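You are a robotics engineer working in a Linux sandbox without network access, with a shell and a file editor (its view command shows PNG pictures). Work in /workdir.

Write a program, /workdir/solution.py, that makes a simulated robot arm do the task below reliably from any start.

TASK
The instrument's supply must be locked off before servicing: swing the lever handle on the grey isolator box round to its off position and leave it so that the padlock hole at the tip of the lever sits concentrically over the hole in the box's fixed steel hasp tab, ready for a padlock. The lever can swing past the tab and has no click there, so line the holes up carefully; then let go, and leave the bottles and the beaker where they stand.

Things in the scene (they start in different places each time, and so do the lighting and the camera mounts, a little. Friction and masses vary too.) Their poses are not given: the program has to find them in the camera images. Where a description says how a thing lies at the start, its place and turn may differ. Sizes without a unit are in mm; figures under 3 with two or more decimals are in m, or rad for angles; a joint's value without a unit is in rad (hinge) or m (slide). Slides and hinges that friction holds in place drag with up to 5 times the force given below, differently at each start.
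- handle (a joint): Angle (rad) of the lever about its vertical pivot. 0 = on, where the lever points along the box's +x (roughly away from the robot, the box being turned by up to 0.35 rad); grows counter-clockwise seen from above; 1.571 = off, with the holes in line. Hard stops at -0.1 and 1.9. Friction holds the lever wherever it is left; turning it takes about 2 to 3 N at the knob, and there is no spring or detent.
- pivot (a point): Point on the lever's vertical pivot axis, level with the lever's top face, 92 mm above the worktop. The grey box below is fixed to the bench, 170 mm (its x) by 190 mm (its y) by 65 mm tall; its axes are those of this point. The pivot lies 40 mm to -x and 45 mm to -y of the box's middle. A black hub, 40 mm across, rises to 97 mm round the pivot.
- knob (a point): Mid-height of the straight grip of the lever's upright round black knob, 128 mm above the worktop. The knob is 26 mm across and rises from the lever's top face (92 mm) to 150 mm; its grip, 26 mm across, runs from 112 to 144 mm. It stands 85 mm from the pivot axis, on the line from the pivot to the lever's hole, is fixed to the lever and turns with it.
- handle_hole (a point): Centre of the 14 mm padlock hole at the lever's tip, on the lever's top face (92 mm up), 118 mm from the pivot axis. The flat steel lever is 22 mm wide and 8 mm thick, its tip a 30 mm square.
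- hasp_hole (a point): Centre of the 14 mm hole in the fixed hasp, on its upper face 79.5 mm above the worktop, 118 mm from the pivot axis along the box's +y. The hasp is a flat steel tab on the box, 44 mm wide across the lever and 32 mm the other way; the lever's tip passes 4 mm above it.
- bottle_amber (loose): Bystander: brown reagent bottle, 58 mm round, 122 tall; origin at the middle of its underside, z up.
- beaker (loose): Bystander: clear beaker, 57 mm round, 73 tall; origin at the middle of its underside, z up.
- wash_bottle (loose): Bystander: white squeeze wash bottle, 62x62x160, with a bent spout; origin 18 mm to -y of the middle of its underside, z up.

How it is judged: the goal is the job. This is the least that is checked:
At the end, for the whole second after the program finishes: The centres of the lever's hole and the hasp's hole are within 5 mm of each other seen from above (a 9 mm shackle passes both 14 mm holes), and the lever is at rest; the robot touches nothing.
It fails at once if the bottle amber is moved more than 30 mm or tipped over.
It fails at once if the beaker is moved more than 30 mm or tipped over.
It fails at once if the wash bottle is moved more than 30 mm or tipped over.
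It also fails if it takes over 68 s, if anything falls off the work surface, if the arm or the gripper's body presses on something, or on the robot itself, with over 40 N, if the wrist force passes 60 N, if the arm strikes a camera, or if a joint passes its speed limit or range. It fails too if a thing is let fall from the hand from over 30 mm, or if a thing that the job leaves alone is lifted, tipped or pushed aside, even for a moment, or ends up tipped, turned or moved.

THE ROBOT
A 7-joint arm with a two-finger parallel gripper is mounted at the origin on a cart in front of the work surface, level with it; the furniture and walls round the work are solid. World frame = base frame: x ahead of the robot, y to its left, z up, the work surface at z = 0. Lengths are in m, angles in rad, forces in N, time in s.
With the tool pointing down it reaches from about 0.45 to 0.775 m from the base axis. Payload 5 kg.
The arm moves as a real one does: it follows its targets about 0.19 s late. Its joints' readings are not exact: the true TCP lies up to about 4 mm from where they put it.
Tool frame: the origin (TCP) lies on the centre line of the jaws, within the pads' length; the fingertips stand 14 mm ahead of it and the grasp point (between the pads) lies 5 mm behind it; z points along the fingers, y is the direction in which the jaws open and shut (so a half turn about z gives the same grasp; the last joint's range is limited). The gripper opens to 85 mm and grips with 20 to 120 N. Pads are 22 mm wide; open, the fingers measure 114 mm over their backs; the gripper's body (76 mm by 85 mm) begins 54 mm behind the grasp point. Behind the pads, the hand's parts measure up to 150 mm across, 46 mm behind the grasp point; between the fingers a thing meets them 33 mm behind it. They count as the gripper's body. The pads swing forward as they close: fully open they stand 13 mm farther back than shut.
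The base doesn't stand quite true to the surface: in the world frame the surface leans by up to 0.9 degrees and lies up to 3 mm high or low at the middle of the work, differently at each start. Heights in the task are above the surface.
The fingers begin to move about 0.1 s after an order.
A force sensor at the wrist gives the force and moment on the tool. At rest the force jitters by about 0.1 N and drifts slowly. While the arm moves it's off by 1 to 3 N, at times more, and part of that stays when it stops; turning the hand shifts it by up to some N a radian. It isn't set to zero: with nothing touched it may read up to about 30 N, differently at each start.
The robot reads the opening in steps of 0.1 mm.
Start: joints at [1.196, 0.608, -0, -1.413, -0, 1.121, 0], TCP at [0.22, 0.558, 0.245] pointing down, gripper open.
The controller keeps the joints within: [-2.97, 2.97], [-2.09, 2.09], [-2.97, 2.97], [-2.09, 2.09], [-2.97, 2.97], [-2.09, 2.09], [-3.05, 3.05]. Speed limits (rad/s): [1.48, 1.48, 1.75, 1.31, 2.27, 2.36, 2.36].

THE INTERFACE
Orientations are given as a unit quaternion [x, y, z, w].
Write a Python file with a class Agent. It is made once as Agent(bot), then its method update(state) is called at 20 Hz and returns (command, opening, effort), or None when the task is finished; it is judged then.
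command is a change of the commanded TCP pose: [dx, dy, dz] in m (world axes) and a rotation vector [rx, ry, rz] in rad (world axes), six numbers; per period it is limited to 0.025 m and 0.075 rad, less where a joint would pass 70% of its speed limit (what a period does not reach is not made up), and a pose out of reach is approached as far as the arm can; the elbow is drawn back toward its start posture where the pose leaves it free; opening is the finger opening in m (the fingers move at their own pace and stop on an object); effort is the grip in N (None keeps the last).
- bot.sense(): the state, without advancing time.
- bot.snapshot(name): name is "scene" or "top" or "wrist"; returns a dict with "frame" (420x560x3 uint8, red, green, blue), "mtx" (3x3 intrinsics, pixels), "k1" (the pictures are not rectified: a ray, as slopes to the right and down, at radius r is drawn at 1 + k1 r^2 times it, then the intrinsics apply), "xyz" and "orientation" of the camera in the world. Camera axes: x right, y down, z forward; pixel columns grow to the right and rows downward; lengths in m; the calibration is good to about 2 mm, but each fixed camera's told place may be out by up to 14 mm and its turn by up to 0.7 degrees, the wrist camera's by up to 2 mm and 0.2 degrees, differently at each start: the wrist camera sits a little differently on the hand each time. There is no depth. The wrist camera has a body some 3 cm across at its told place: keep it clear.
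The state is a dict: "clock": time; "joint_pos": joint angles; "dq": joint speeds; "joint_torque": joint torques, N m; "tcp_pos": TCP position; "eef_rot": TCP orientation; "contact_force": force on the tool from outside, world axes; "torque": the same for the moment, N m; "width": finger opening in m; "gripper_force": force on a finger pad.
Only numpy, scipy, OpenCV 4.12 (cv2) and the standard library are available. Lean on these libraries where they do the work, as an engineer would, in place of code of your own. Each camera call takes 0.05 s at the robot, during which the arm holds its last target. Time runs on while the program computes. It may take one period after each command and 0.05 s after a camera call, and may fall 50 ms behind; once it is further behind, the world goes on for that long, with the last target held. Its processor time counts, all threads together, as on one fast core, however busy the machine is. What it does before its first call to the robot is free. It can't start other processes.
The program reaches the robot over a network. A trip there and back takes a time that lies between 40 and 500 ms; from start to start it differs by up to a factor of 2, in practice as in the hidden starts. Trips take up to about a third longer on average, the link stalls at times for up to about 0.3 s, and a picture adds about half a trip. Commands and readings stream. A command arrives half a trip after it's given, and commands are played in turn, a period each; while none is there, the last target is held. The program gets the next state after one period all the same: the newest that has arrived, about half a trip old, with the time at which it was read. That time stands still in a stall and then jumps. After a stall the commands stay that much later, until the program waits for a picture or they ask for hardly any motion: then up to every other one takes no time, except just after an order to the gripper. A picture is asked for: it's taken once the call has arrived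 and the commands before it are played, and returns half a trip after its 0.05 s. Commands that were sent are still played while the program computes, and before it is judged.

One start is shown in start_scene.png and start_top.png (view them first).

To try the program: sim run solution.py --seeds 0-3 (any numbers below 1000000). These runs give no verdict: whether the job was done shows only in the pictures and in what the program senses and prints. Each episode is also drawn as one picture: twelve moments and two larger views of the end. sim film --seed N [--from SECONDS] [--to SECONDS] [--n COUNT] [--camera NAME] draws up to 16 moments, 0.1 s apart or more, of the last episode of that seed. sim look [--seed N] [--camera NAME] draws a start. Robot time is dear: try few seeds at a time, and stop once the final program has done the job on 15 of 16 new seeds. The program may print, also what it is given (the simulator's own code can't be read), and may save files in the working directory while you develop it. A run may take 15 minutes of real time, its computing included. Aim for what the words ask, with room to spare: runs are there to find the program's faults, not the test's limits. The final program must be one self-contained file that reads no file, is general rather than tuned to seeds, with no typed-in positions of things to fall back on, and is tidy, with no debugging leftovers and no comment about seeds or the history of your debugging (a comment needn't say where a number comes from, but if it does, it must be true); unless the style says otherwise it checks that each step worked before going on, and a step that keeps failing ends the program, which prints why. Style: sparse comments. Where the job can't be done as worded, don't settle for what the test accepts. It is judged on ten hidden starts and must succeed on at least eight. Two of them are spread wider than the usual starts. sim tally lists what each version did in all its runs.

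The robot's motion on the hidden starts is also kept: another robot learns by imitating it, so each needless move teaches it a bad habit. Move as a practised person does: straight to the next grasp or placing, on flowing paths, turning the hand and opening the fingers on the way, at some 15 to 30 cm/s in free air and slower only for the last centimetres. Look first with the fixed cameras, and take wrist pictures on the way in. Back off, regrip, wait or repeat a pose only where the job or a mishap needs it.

View /workdir/start_scene.png

View /workdir/start_top.png

```bash
cd /workdir; ls -la; sim --help; sim run --help; sim look --help; sim film --help; nproc
```

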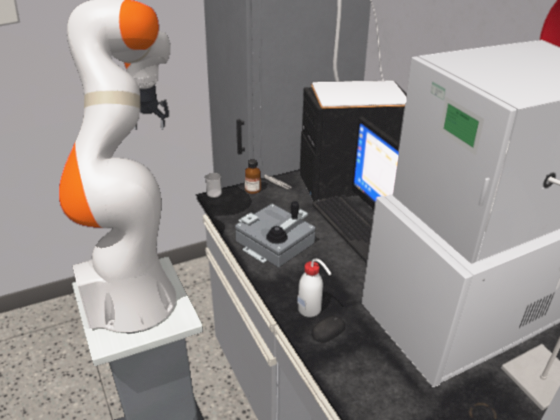

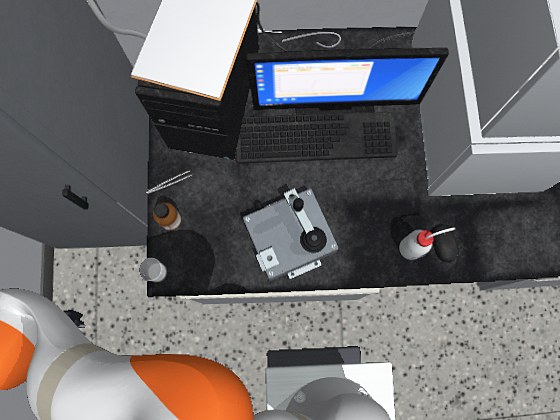

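```text
total 656
drwxr-xr-x  3 agent agent   4096 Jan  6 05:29 .
drwxr-xr-x 23 root  root    4096 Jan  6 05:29 ..
drwxr-xr-x  2 agent agent   4096 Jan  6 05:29 pics
-rw-r--r--  1 agent agent 279286 Jan  1  1970 start_scene.png
-rw-r--r--  1 agent agent 376709 Jan  1  1970 start_top.png
usage: sim [-h] {run,look,film,tally} ...

positional arguments:
  {run,look,film,tally}

options:
  -h, --help            show this help message and exit
usage: sim run [-h] [--seeds SEEDS] [--film] program

positional arguments:
  program

options:
  -h, --help     show this help message and exit
  --seeds SEEDS
  --film
usage: sim look [-h] [--seed SEED] [--camera CAMERA]

options:
  -h, --help       show this help message and exit
  --seed SEED
  --camera CAMERA
usage: sim film [-h] [--seed SEED] [--from START] [--to STOP] [--n N]
                [--camera CAMERA]

options:
  -h, --help       show this help message and exit
  --seed SEED
  --from START
  --to STOP
  --n N
  --camera CAMERA
4
```

```bash
cd /workdir; for s in 1 2 3 4 5 6; do sim look --seed $s --camera top; done; sim look --seed 1 --camera wrist; sim look --seed 1; ls pics; python3 -c "import cv2,scipy,numpy;print(cv2.__version__,scipy.__version__,numpy.__version__)"; python3 -c "import matplotlib"
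```

```text
picture: /workdir/pics/look_1.png
picture: /workdir/pics/look_2.png
picture: /workdir/pics/look_3.png
picture: /workdir/pics/look_4.png
picture: /workdir/pics/look_5.png
picture: /workdir/pics/look_6.png
picture: /workdir/pics/look_7.png
picture: /workdir/pics/look_8.png
look_1.png
look_2.png
look_3.png
look_4.png
look_5.png
look_6.png
look_7.png
look_8.png
4.12.0 1.16.1 2.3.5
Traceback (most recent call last):
  File "<string>", line 1, in <module>
    import matplotlib
ModuleNotFoundError: No module named 'matplotlib'
```

```bash
cd /workdir; python3 -c "
import cv2,numpy as np
I=[cv2.imread(f'pics/look_{i}.png') for i in range(1,9)]
print([i.shape for i in I])
I=[cv2.resize(i,(560,420)) for i in I]+[np.zeros((420,560,3),np.uint8)]
cv2.imwrite('m.png',np.vstack([np.hstack(I[k:k+3]) for k in (0,3,6)]))"
```

View /workdir/m.png

```text
[(420, 560, 3), (420, 560, 3), (420, 560, 3), (420, 560, 3), (420, 560, 3), (420, 560, 3), (420, 560, 3), (420, 560, 3)]
```

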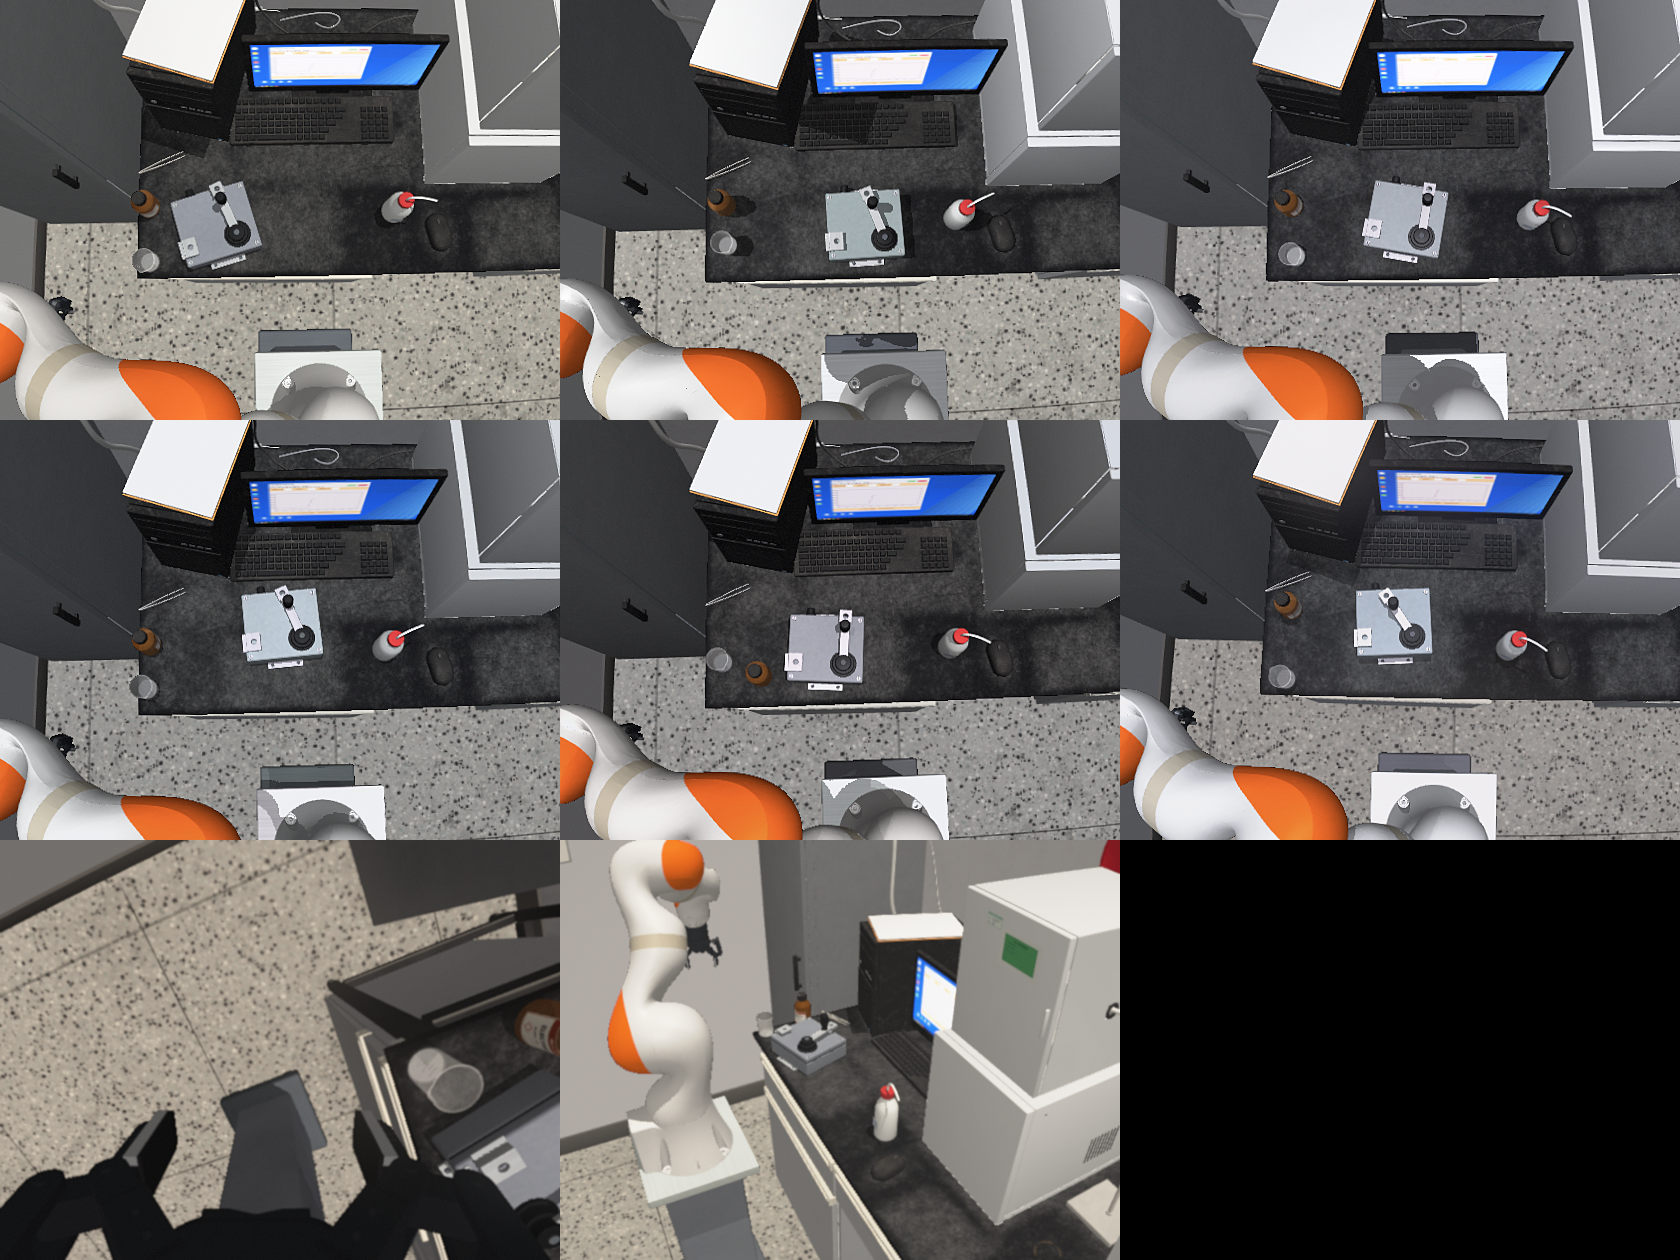

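```bash
cd /workdir; mkdir -p data; cat > probe.py <<'E'
import numpy as np, pickle, os, glob
from scipy.spatial.transform import Rotation as R
class Agent:
    def __init__(s,bot):
        s.bot=bot
    def update(s,st):
        d={n:s.bot.snapshot(n) for n in ('top','scene','wrist')}
        d['st']=s.bot.sense()
        k=len(glob.glob('/workdir/data/p_*'))
        pickle.dump(d,open(f'/workdir/data/p_{os.getpid()}_{k}.pkl','wb'))
        np.set_printoptions(precision=4,suppress=True)
        print(d['st'])
        for n in ('top','scene','wrist'):
            print(n,{k:v for k,v in d[n].items() if k!='frame'})
        Rt=R.from_quat(st['eef_rot'])
        print(Rt.as_matrix(),Rt.inv().apply(d['wrist']['xyz']-st['tcp_pos']),(Rt.inv()*R.from_quat(d['wrist']['orientation'])).as_matrix())
        return None
E
sim run probe.py --seeds 1-2; ls data
```

```text
seed 1: ran (2.73 s)
  peaks (forces smoothed over 0.04 s; joint_speed as a share of its limit): {'wrist_N': 0.03, 'joint_speed': 0.0}
  printed:
    {'clock': 1.2583, 'joint_pos': array([ 1.196 ,  0.6078,  0.    , -1.4131, -0.    ,  1.1206,  0.    ]), 'dq': array([ 0.001 ,  0.0001,  0.0006,  0.0003, -0.0004, -0.0002, -0.0005]), 'joint_torque': array([ -0.6764, -58.172 ,  -0.8042,  23.9281,  -0.6796,   0.0056,
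            -0.004 ]), 'tcp_pos': array([0.2196, 0.5584, 0.2453]), 'eef_rot': array([ 0.8265,  0.563 , -0.    ,  0.    ]), 'contact_force': array([ 0.6145, -4.0018, -1.821 ]), 'torque': array([-0.0505,  0.0112, -0.0639]), 'gripper_force': 0.0, 'width': 0.085359}
    top {'mtx': array([[544.6368,   0.    , 283.5623],
           [  0.    , 544.6368, 210.1554],
           [  0.    ,   0.    ,   1.    ]]), 'k1': -0.15308451417420754, 'xyz': array([0.2839, 0.1   , 1.3858]), 'orientation': array([-0.6983,  0.7116, -0.0546,  0.0541])}
    scene {'mtx': array([[550.5959,   0.    , 284.4864],
           [  0.    , 550.5959, 207.3131],
           [  0.    ,   0.    ,   1.    ]]), 'k1': -0.16577667362236925, 'xyz': array([-0.0744, -1.1558,  1.0739]), 'orientation': array([ 0.8625, -0.2056,  0.0998, -0.4516])}
    wrist {'mtx': array([[306.9629,   0.    , 277.1249],
           [  0.    , 306.9629, 209.907 ],
           [  0.    ,   0.    ,   1.    ]]), 'k1': -0.023857818000750892, 'xyz': array([0.2549, 0.6313, 0.3729]), 'orientation': array([ 0.97  , -0.1845, -0.0293,  0.1556])}
    [[ 0.3661  0.9306 -0.    ]
     [ 0.9306 -0.3661 -0.0001]
     [-0.0001 -0.     -1.    ]] [ 0.0808  0.0061 -0.1276] [[-0.001  -0.9499 -0.3126]
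     [ 1.     -0.0011  0.0002]
     [-0.0005 -0.3126  0.9499]]
seed 2: ran (3.48 s)
  peaks (forces smoothed over 0.04 s; joint_speed as a share of its limit): {'wrist_N': 0.02, 'joint_speed': 0.0}
  printed:
    {'clock': 1.95, 'joint_pos': array([ 1.196 ,  0.6078, -0.    , -1.4132, -0.    ,  1.1206, -0.    ]), 'dq': array([-0.0008,  0.0003, -0.0001,  0.0017, -0.0001,  0.0003, -0.    ]), 'joint_torque': array([ -0.095 , -58.7336,  -0.5399,  23.6924,  -0.6376,   0.0313,
            -0.0034]), 'tcp_pos': array([0.2197, 0.5583, 0.2453]), 'eef_rot': array([ 0.8265,  0.563 ,  0.    , -0.    ]), 'contact_force': array([-0.1861, -1.5968, -6.1004]), 'torque': array([0.0571, 0.0848, 0.0038]), 'gripper_force': 0.0, 'width': 0.085359}
    top {'mtx': array([[544.6368,   0.    , 283.5623],
           [  0.    , 544.6368, 210.1554],
           [  0.    ,   0.    ,   1.    ]]), 'k1': -0.15308451417420754, 'xyz': array([0.2562, 0.0727, 1.4195]), 'orientation': array([-0.6924,  0.7151, -0.0613,  0.074 ])}
    scene {'mtx': array([[550.5959,   0.    , 284.4864],
           [  0.    , 550.5959, 207.3131],
           [  0.    ,   0.    ,   1.    ]]), 'k1': -0.16577667362236925, 'xyz': array([-0.1173, -1.1823,  1.0559]), 'orientation': array([ 0.8608, -0.1989,  0.105 , -0.4565])}
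    wrist {'mtx': array([[306.9629,   0.    , 277.1249],
           [  0.    , 306.9629, 209.907 ],
           [  0.    ,   0.    ,   1.    ]]), 'k1': -0.023857818000750892, 'xyz': array([0.2549, 0.6313, 0.3729]), 'orientation': array([ 0.97  , -0.1845, -0.0293,  0.1556])}
    [[ 0.366   0.9306 -0.    ]
     [ 0.9306 -0.366  -0.0001]
     [-0.0001  0.     -1.    ]] [ 0.0808  0.0062 -0.1276] [[-0.001  -0.9499 -0.3126]
     [ 1.     -0.0012  0.0002]
     [-0.0005 -0.3126  0.9499]]
2 run
p_981_0.pkl
p_982_1.pkl
```

```bash
cd /workdir; cat > lib.py <<'E'
import numpy as np, cv2, pickle
from scipy.spatial.transform import Rotation as R
def proj(s,P):
    c=R.from_quat(s['orientation']).inv().apply(np.asarray(P).reshape(-1,3)-s['xyz']); u=c[:,:2]/c[:,2:]
    u=u*(1+s['k1']*(u**2).sum(1,keepdims=True)); K=s['mtx']
    return u*[K[0,0],K[1,1]]+K[:2,2]
def back(s,px,z):
    u=cv2.undistortPoints(np.array([[px]],float),s['mtx'],np.array([s['k1'],0,0,0]))[0,0]
    d=R.from_quat(s['orientation']).apply([*u,1]); return s['xyz']+d*(z-s['xyz'][2])/d[2]
def tri(a,pa,b,pb):
    A=np.zeros((3,3));B=np.zeros(3)
    for s,p in((a,pa),(b,pb)):
        d=back(s,p,0)-s['xyz'];d/=np.linalg.norm(d);M=np.eye(3)-np.outer(d,d);A+=M;B+=M@s['xyz']
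    return np.linalg.solve(A,B)
E
python3 -c "
from lib import *
d=pickle.load(open('data/p_981_0.pkl','rb'))
cv2.imwrite('m.png',np.vstack([cv2.resize(d[n]['frame'][...,::-1],None,fx=2,fy=2,interpolation=cv2.INTER_CUBIC) for n in('top','scene')]))"
```

View /workdir/m.png

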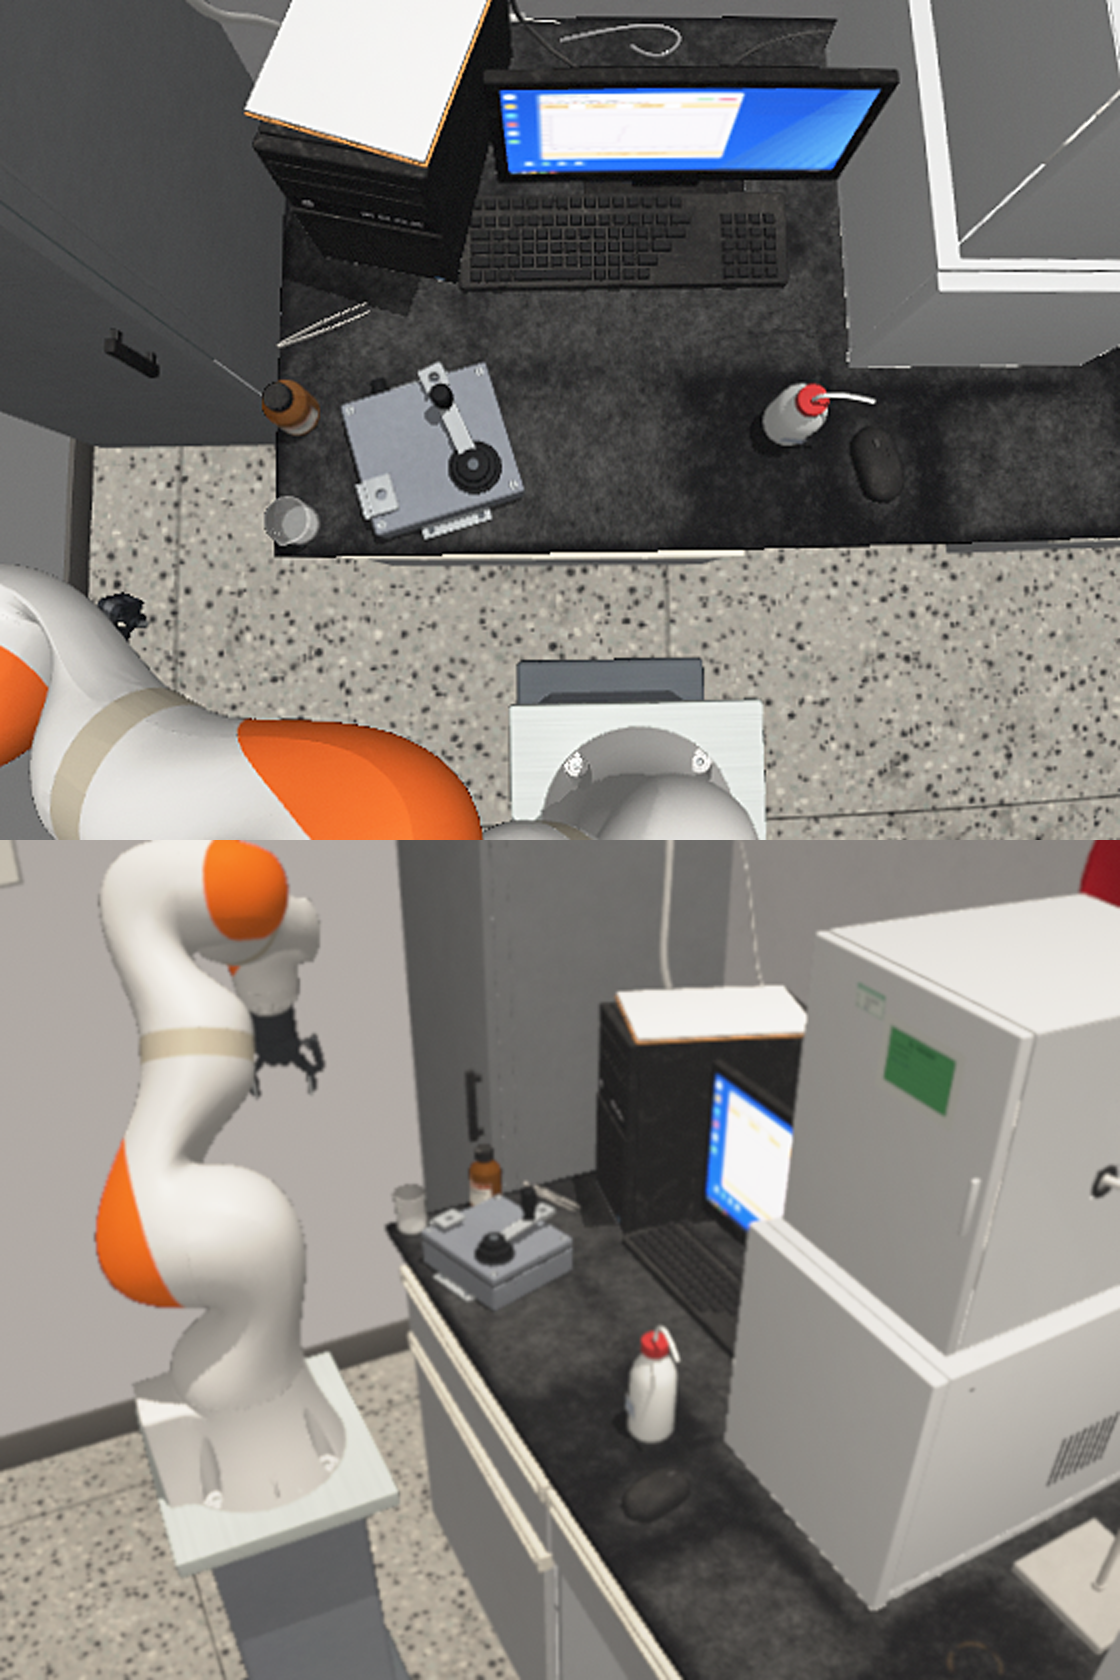

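```bash
cd /workdir; python3 -c "
from lib import *
np.set_printoptions(precision=3,suppress=True)
d=pickle.load(open('data/p_981_0.pkl','rb'));t,s=d['top'],d['scene']
f=lambda a,b:tri(t,(a[0]/2,a[1]/2),s,(b[0]/2,(b[1]-840)/2))
print('pad corner',f((428,165),(635,1042)),f((246,112),(616,993)))
print('tower base',f((457,282),(622,1232)),back(t,(457/2,282/2),0),back(t,(300/2,255/2),0))
print('handle',f((110,335),(470,1072)),f((155,370),(474,1138)))
print('monitor',f((487,72),(716,1062)),f((497,180),(706,1210)))
print('hub',f((473,464),(495,1240)),back(t,(473/2,464/2),.097),'knob',back(t,(441/2,394/2),.15),'hasp',back(t,(190,246.5),.08))
print('bench corner',back(t,(275/2,555/2),0),'instr',back(t,(850/2,365/2),0))
print('cab', f((215,360),(487,1120)))
"
```

```text
pad corner [0.71  0.229 0.366] [0.775 0.416 0.369]
tower base [0.692 0.235 0.011] [0.686 0.239 0.   ] [0.729 0.45  0.   ]
handle [0.587 0.631 0.175] [0.578 0.626 0.036]
monitor [0.827 0.173 0.329] [0.822 0.178 0.048]
hub [0.444 0.208 0.089] [0.433 0.21  0.097] knob [0.509 0.242 0.15 ] hasp [0.402 0.325 0.08 ]
bench corner [0.331 0.474 0.   ] instr [ 0.565 -0.276  0.   ]
cab [0.566 0.515 0.131]
```

```bash
cd /workdir; mkdir -p looks; for s in $(seq 10 49); do f=$(sim look --seed $s --camera top | awk '{print $2}'); mv $f looks/top_$s.png; done; python3 -c "
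import cv2,numpy as np
I=[cv2.imread(f'looks/top_{i}.png')[120:310,110:450] for i in range(10,50)]
cv2.imwrite('m.png',np.vstack([np.hstack(I[k:k+5]) for k in range(0,40,5)]))"
```

View /workdir/m.png

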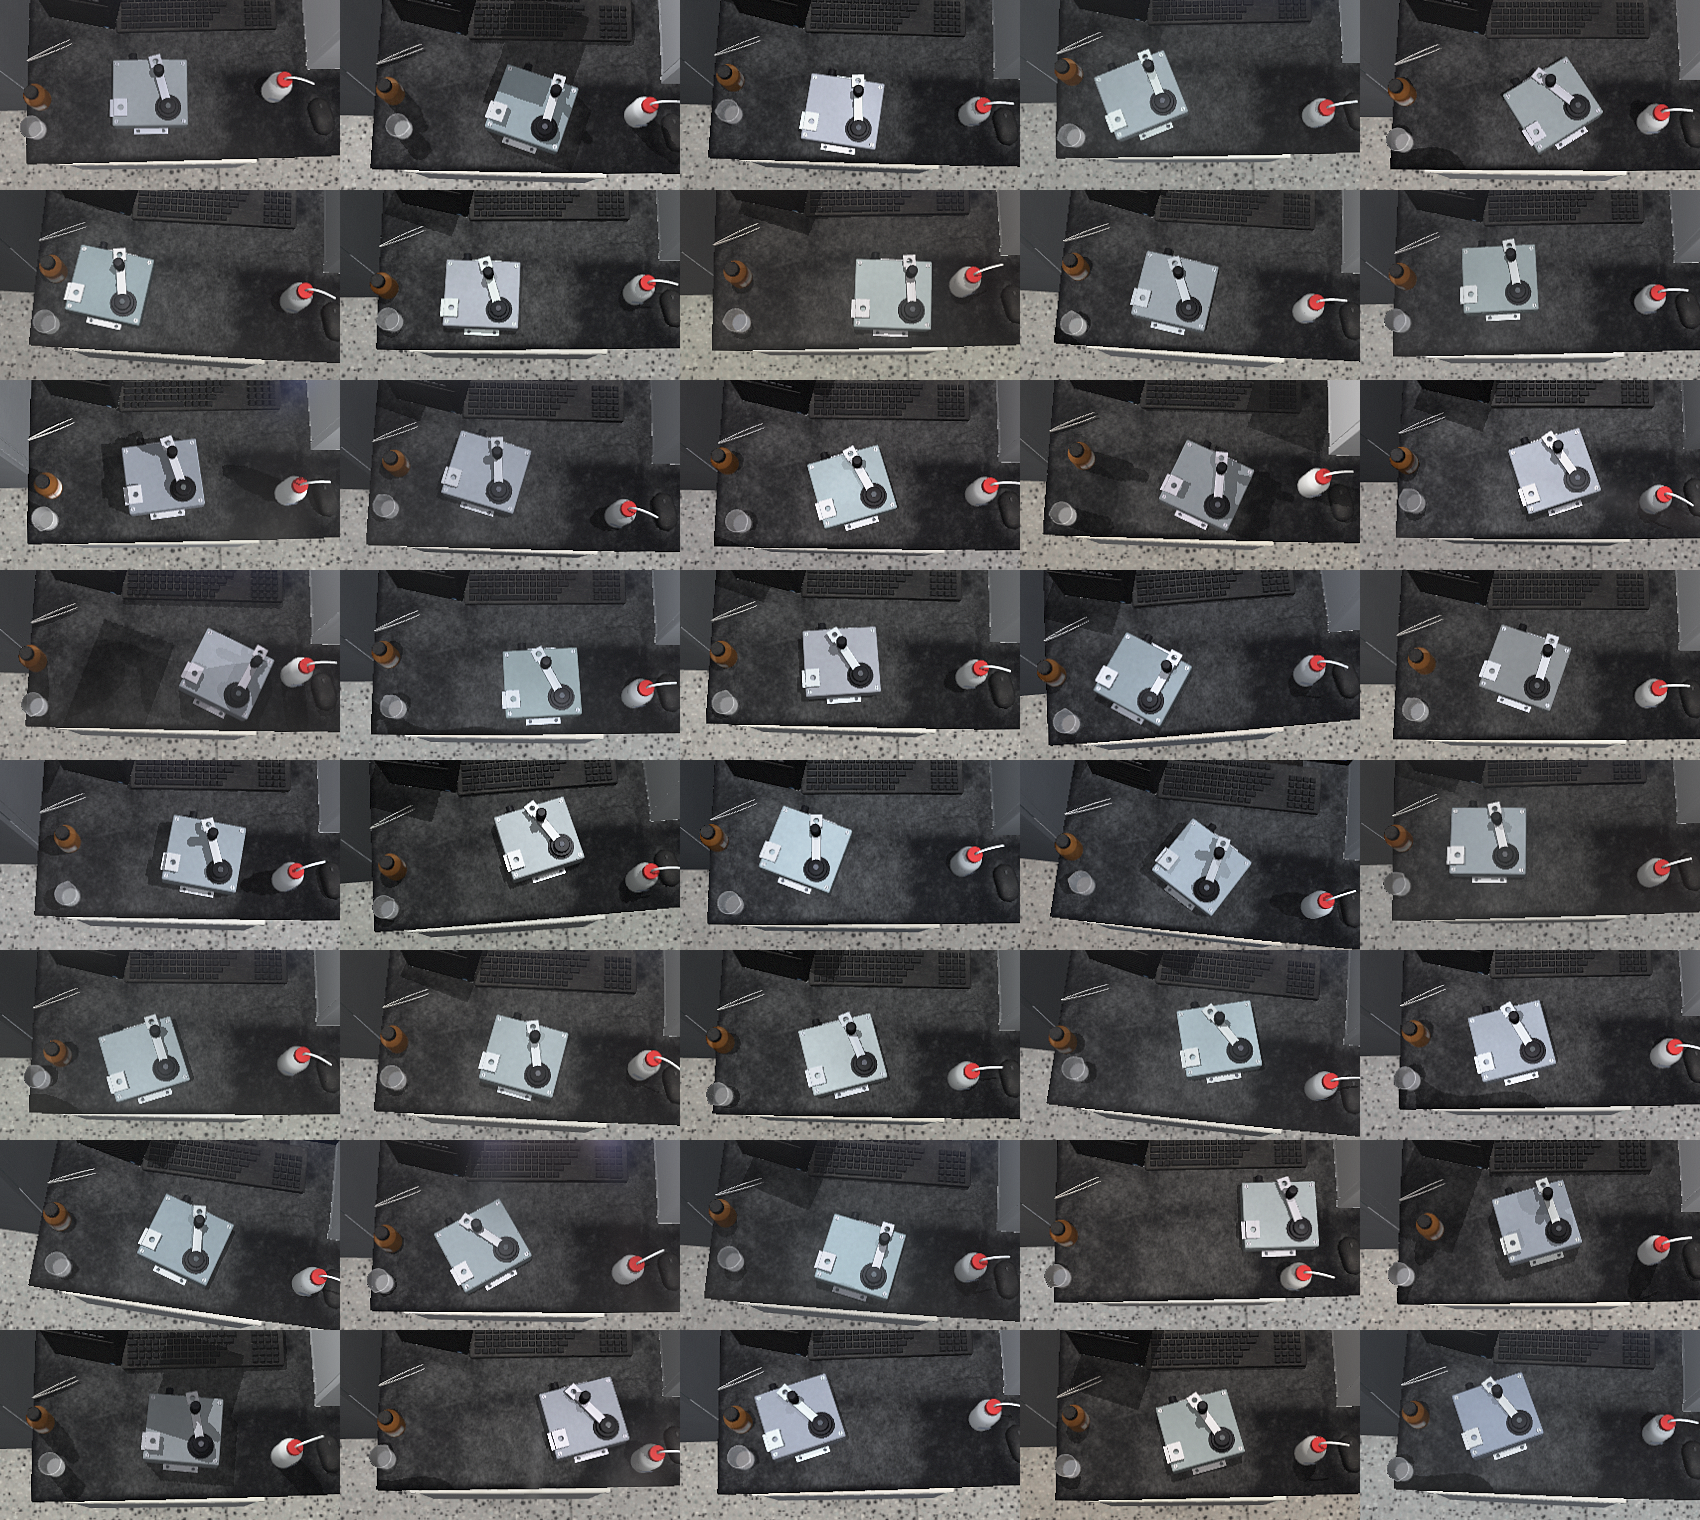

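```bash
cd /workdir; cat > vis.py <<'E'
import numpy as np, cv2
from scipy.spatial.transform import Rotation as Rot
cv2.setNumThreads(1)
LID_Z=.065
def turn(a):
    return np.array([[np.cos(a),-np.sin(a)],[np.sin(a),np.cos(a)]])
def rect(x0,x1,y0,y1): return np.array([[x0,y0],[x1,y0],[x1,y1],[x0,y1]])
def disc(x,y,r,n=24):
    a=np.arange(n)*2*np.pi/n
    return np.c_[x+r*np.cos(a),y+r*np.sin(a)]
class View:
    def __init__(s,shot):
        s.grey=np.log(cv2.cvtColor(shot['frame'],cv2.COLOR_RGB2GRAY).astype(np.float32)+20)
        s.K=np.array(shot['mtx']);s.k1=shot['k1'];s.xyz=np.array(shot['xyz']);s.R=Rot.from_quat(shot['orientation']).as_matrix()
    def project(s,p):
        c=(p-s.xyz)@s.R;u=c[...,:2]/np.maximum(c[...,2:],1e-3)
        return u*(1+s.k1*(u**2).sum(-1,keepdims=True))*np.diag(s.K)[:2]+s.K[:2,2]
    def plan(s,lo,hi,step,z=LID_Z):
        x,y=np.meshgrid(np.arange(lo[0],hi[0],step),np.arange(lo[1],hi[1],step))
        px=s.project(np.dstack([x,y,np.full_like(x,z)])).astype(np.float32)
        return cv2.remap(s.grey,px,None,cv2.INTER_LINEAR,borderMode=cv2.BORDER_REPLICATE)
def coarse(v):
    step=.004;lo=np.array([.2,-.55]);hi=np.array([.9,.55])
    im=v.plan(lo,hi,step);best=(-1,)
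    n=36
    for yaw in np.arange(-.7,.71,.07):
        t=np.zeros((2*n+1,2*n+1),np.uint8)
        for poly,g in((rect(-.045,.125,-.05,.14),200),(disc(0,0,.031),0),(rect(-.022,.022,.102,.15),255)):
            p=(poly-[.04,.045])@turn(yaw).T/step+n
            cv2.fillPoly(t,[np.round(p*16).astype(np.int32)],g,cv2.LINE_AA,4)
        r=cv2.matchTemplate(im,t.astype(np.float32),cv2.TM_CCOEFF_NORMED)
        _,m,_,l=cv2.minMaxLoc(r)
        if m>best[0]: best=(m,lo+(np.array(l)+n)*step-turn(yaw)@[.04,.045],yaw)
    return best
def lever(v,p):
    A=np.arange(-.9,1.9,.02);sc=[]
    return
E
cat > t1.py <<'E'
from vis import *;import pickle,time
s=pickle.load(open('data/p_981_0.pkl','rb'))['top'];I=[]
for i in range(10,50):
    f=cv2.imread(f'looks/top_{i}.png');s['frame']=f[...,::-1].copy();v=View(s);t=time.time();m,p,y=coarse(v)
    print(i,round(m,2),p.round(3),round(y,2),round(time.time()-t,3))
    q=v.project(np.c_[rect(-.045,.125,-.05,.14)@turn(y).T+p,[.065]*4]);cv2.polylines(f,[q.round().astype(np.int32)],True,(0,0,255));I.append(f[120:310,110:450])
cv2.imwrite('m.png',np.vstack([np.hstack(I[k:k+5]) for k in range(0,40,5)]))
E
python3 t1.py
```

View /workdir/m.png

```text
10 0.79 [0.447 0.11 ] 0.07 0.027
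11 0.75 [0.391 0.025] -0.35 0.025
12 0.72 [0.397 0.084] -0.07 0.028
13 0.83 [0.462 0.169] 0.42 0.024
14 0.8 [ 0.442 -0.009] 0.56 0.028
15 0.78 [0.435 0.218] -0.21 0.025
16 0.73 [0.421 0.136] -0.07 0.02
17 0.78 [ 0.413 -0.04 ] -0.07 0.02
18 0.72 [0.415 0.106] -0.21 0.024
19 0.77 [0.455 0.134] 0.07 0.02
20 0.73 [0.435 0.074] 0.07 0.02
21 0.78 [0.435 0.129] -0.35 0.025
22 0.77 [0.426 0.05 ] 0.35 0.023
23 0.63 [0.405 0.041] -0.42 0.021
24 0.77 [ 0.466 -0.008] 0.28 0.02
25 0.75 [ 0.408 -0.051] -0.49 0.022
26 0.7 [ 0.395 -0.014] 0.07 0.021
27 0.75 [0.451 0.078] 0.07 0.021
28 0.8 [0.396 0.205] -0.49 0.028
29 0.74 [0.415 0.089] -0.35 0.021
30 0.74 [ 0.434 -0.013] -0.14 0.023
31 0.75 [ 0.498 -0.02 ] 0.28 0.023
32 0.78 [0.441 0.189] -0.42 0.021
33 0.78 [0.388 0.065] -0.7 0.025
34 0.81 [0.477 0.168] -0.07 0.023
35 0.74 [0.422 0.118] 0.35 0.022
36 0.8 [0.399 0.041] -0.35 0.026
37 0.79 [0.43  0.072] 0.28 0.02
38 0.8 [ 0.463 -0.012] 0.14 0.021
39 0.77 [0.462 0.1  ] 0.28 0.025
40 0.78 [0.413 0.045] -0.42 0.021
41 0.82 [0.442 0.111] 0.49 0.021
42 0.77 [0.379 0.053] -0.35 0.022
43 0.75 [ 0.491 -0.166] 0.07 0.024
44 0.76 [0.486 0.032] 0.28 0.019
45 0.73 [0.421 0.036] -0.07 0.021
46 0.72 [ 0.466 -0.128] 0.28 0.02
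47 0.75 [0.478 0.176] 0.28 0.021
48 0.76 [0.438 0.026] 0.21 0.022
49 0.78 [0.486 0.13 ] 0.35 0.021
```

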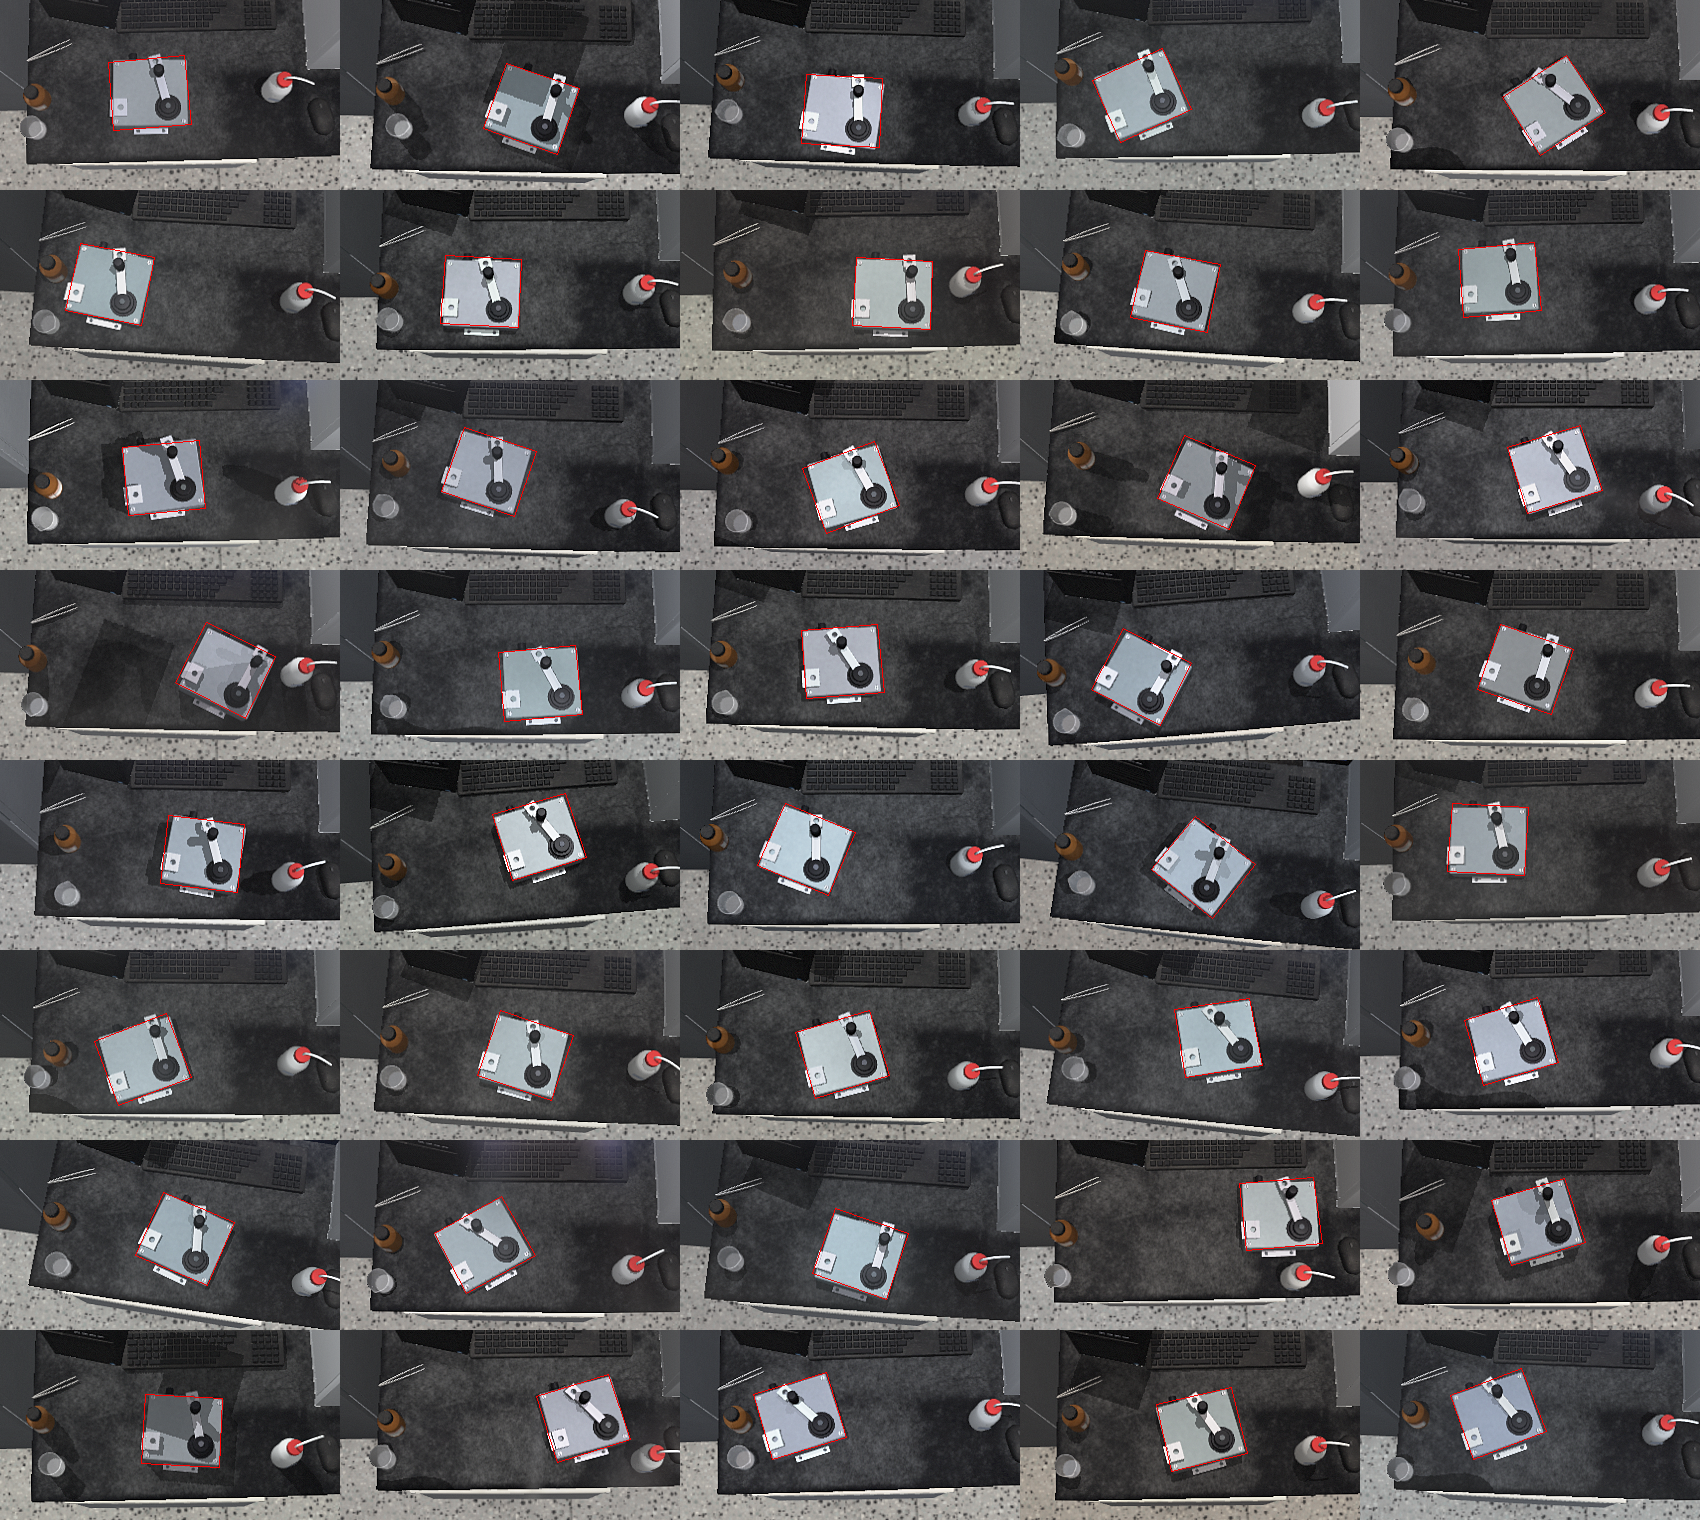

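```bash
cd /workdir; cat > probe.py <<'E'
import numpy as np, pickle, os, glob
from scipy.spatial.transform import Rotation as R
E
cat vis.py >> probe.py; cat >> probe.py <<'E'
def down(y): return R.from_euler('z',y)*R.from_euler('x',np.pi)
class Agent:
    def __init__(s,bot):
        s.bot=bot;s.g=s.run();s.st=None
    def update(s,st):
        s.st=st
        return next(s.g,None)
    def go(s,p,y,T):
        p0,y0=s.p.copy(),s.y;n=int(T*20)
        for i in range(1,n+1):
            u=i/n;u=u*u*(3-2*u);q=p0+(p-p0)*u;w=y0+(y-y0)*u
            c=np.r_[q-s.p,0,0,w-s.y];s.p,s.y=q,w
            yield c,s.o,None
        for i in range(14): yield np.zeros(6),s.o,None
    def run(s):
        s.p=np.array(s.st['tcp_pos']);m=R.from_quat(s.st['eef_rot']).as_matrix();s.y=np.arctan2(m[1,0],m[0,0]);s.o=.085
        D=[s.bot.snapshot('top')]
        _,p,yaw=coarse(View(D[0]))
        for r,a,z,w,T,o in((.085,.3,.21,.3,2.5,.085),(.04,.8,.2,.8,1,.06),(.085,1.57,.18,1.57,1,.04),(.085,1.57,.23,1.57,.6,.06)):
            s.o=o
            yield from s.go(np.r_[p+turn(yaw+a)@[r,0],z],yaw+w,T)
            D.append(s.bot.snapshot('wrist'));D[-1]['st']=s.bot.sense();print(s.p,s.st['tcp_pos'],s.st['joint_pos'].round(2),s.st['clock'])
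        pickle.dump(D,open(f'/workdir/data/h_{len(glob.glob("/workdir/data/h_*"))}.pkl','wb'))
E
sim run probe.py --seeds 11;sim run probe.py --seeds 12; python3 -c "
from lib import *
cv2.imwrite('m.png',np.hstack([np.vstack([d['frame'][...,::-1] for d in pickle.load(open(f'data/h_{k}.pkl','rb'))[1:]]) for k in (0,1)]))"
```

View /workdir/m.png

```text
seed 11: ran (11.77 s)
  peaks (forces smoothed over 0.04 s; joint_speed as a share of its limit): {'wrist_N': 1.38, 'joint_speed': 0.4}
  printed:
    [0.51010478 0.01950662 0.21      ] [0.50990409 0.01999577 0.21006792] [ 0.26  0.48 -0.29 -1.74  0.17  0.94 -0.12] 3.525
    [0.45983455 0.03768194 0.2       ] [0.46008933 0.0376439  0.20005478] [ 0.15  0.39 -0.08 -1.9   0.04  0.85 -0.47] 5.7667
    [0.44867705 0.09947771 0.18      ] [0.44878943 0.09910832 0.18016591] [ 0.13  0.42  0.1  -1.92 -0.06  0.8  -1.02] 8.0
    [0.44867705 0.09947771 0.23      ] [0.44871611 0.09952082 0.22971858] [ 0.15  0.34  0.08 -1.88 -0.03  0.93 -1.04] 9.8417
seed 11 drawn, picture: /workdir/pics/film_3_11.png
1 run
seed 12: ran (12.71 s)
  peaks (forces smoothed over 0.04 s; joint_speed as a share of its limit): {'wrist_N': 1.37, 'joint_speed': 0.34}
  printed:
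    [0.50371218 0.09528601 0.21      ] [0.50260657 0.09713118 0.21013986] [ 0.38  0.48 -0.25 -1.74  0.14  0.94 -0.16] 3.625
    [0.45075751 0.1025827  0.2       ] [0.45177124 0.1024747  0.20024049] [ 0.26  0.39 -0.05 -1.89  0.02  0.86 -0.52] 6.0667
    [0.42696319 0.16069499 0.18      ] [0.42733214 0.15982654 0.18029522] [ 0.25  0.42  0.13 -1.93 -0.07  0.8  -1.07] 8.45
    [0.42696319 0.16069499 0.23      ] [0.42705194 0.16070198 0.22903885] [ 0.27  0.34  0.11 -1.89 -0.04  0.92 -1.1 ] 10.5083
seed 12 drawn, picture: /workdir/pics/film_4_12.png
1 run
```

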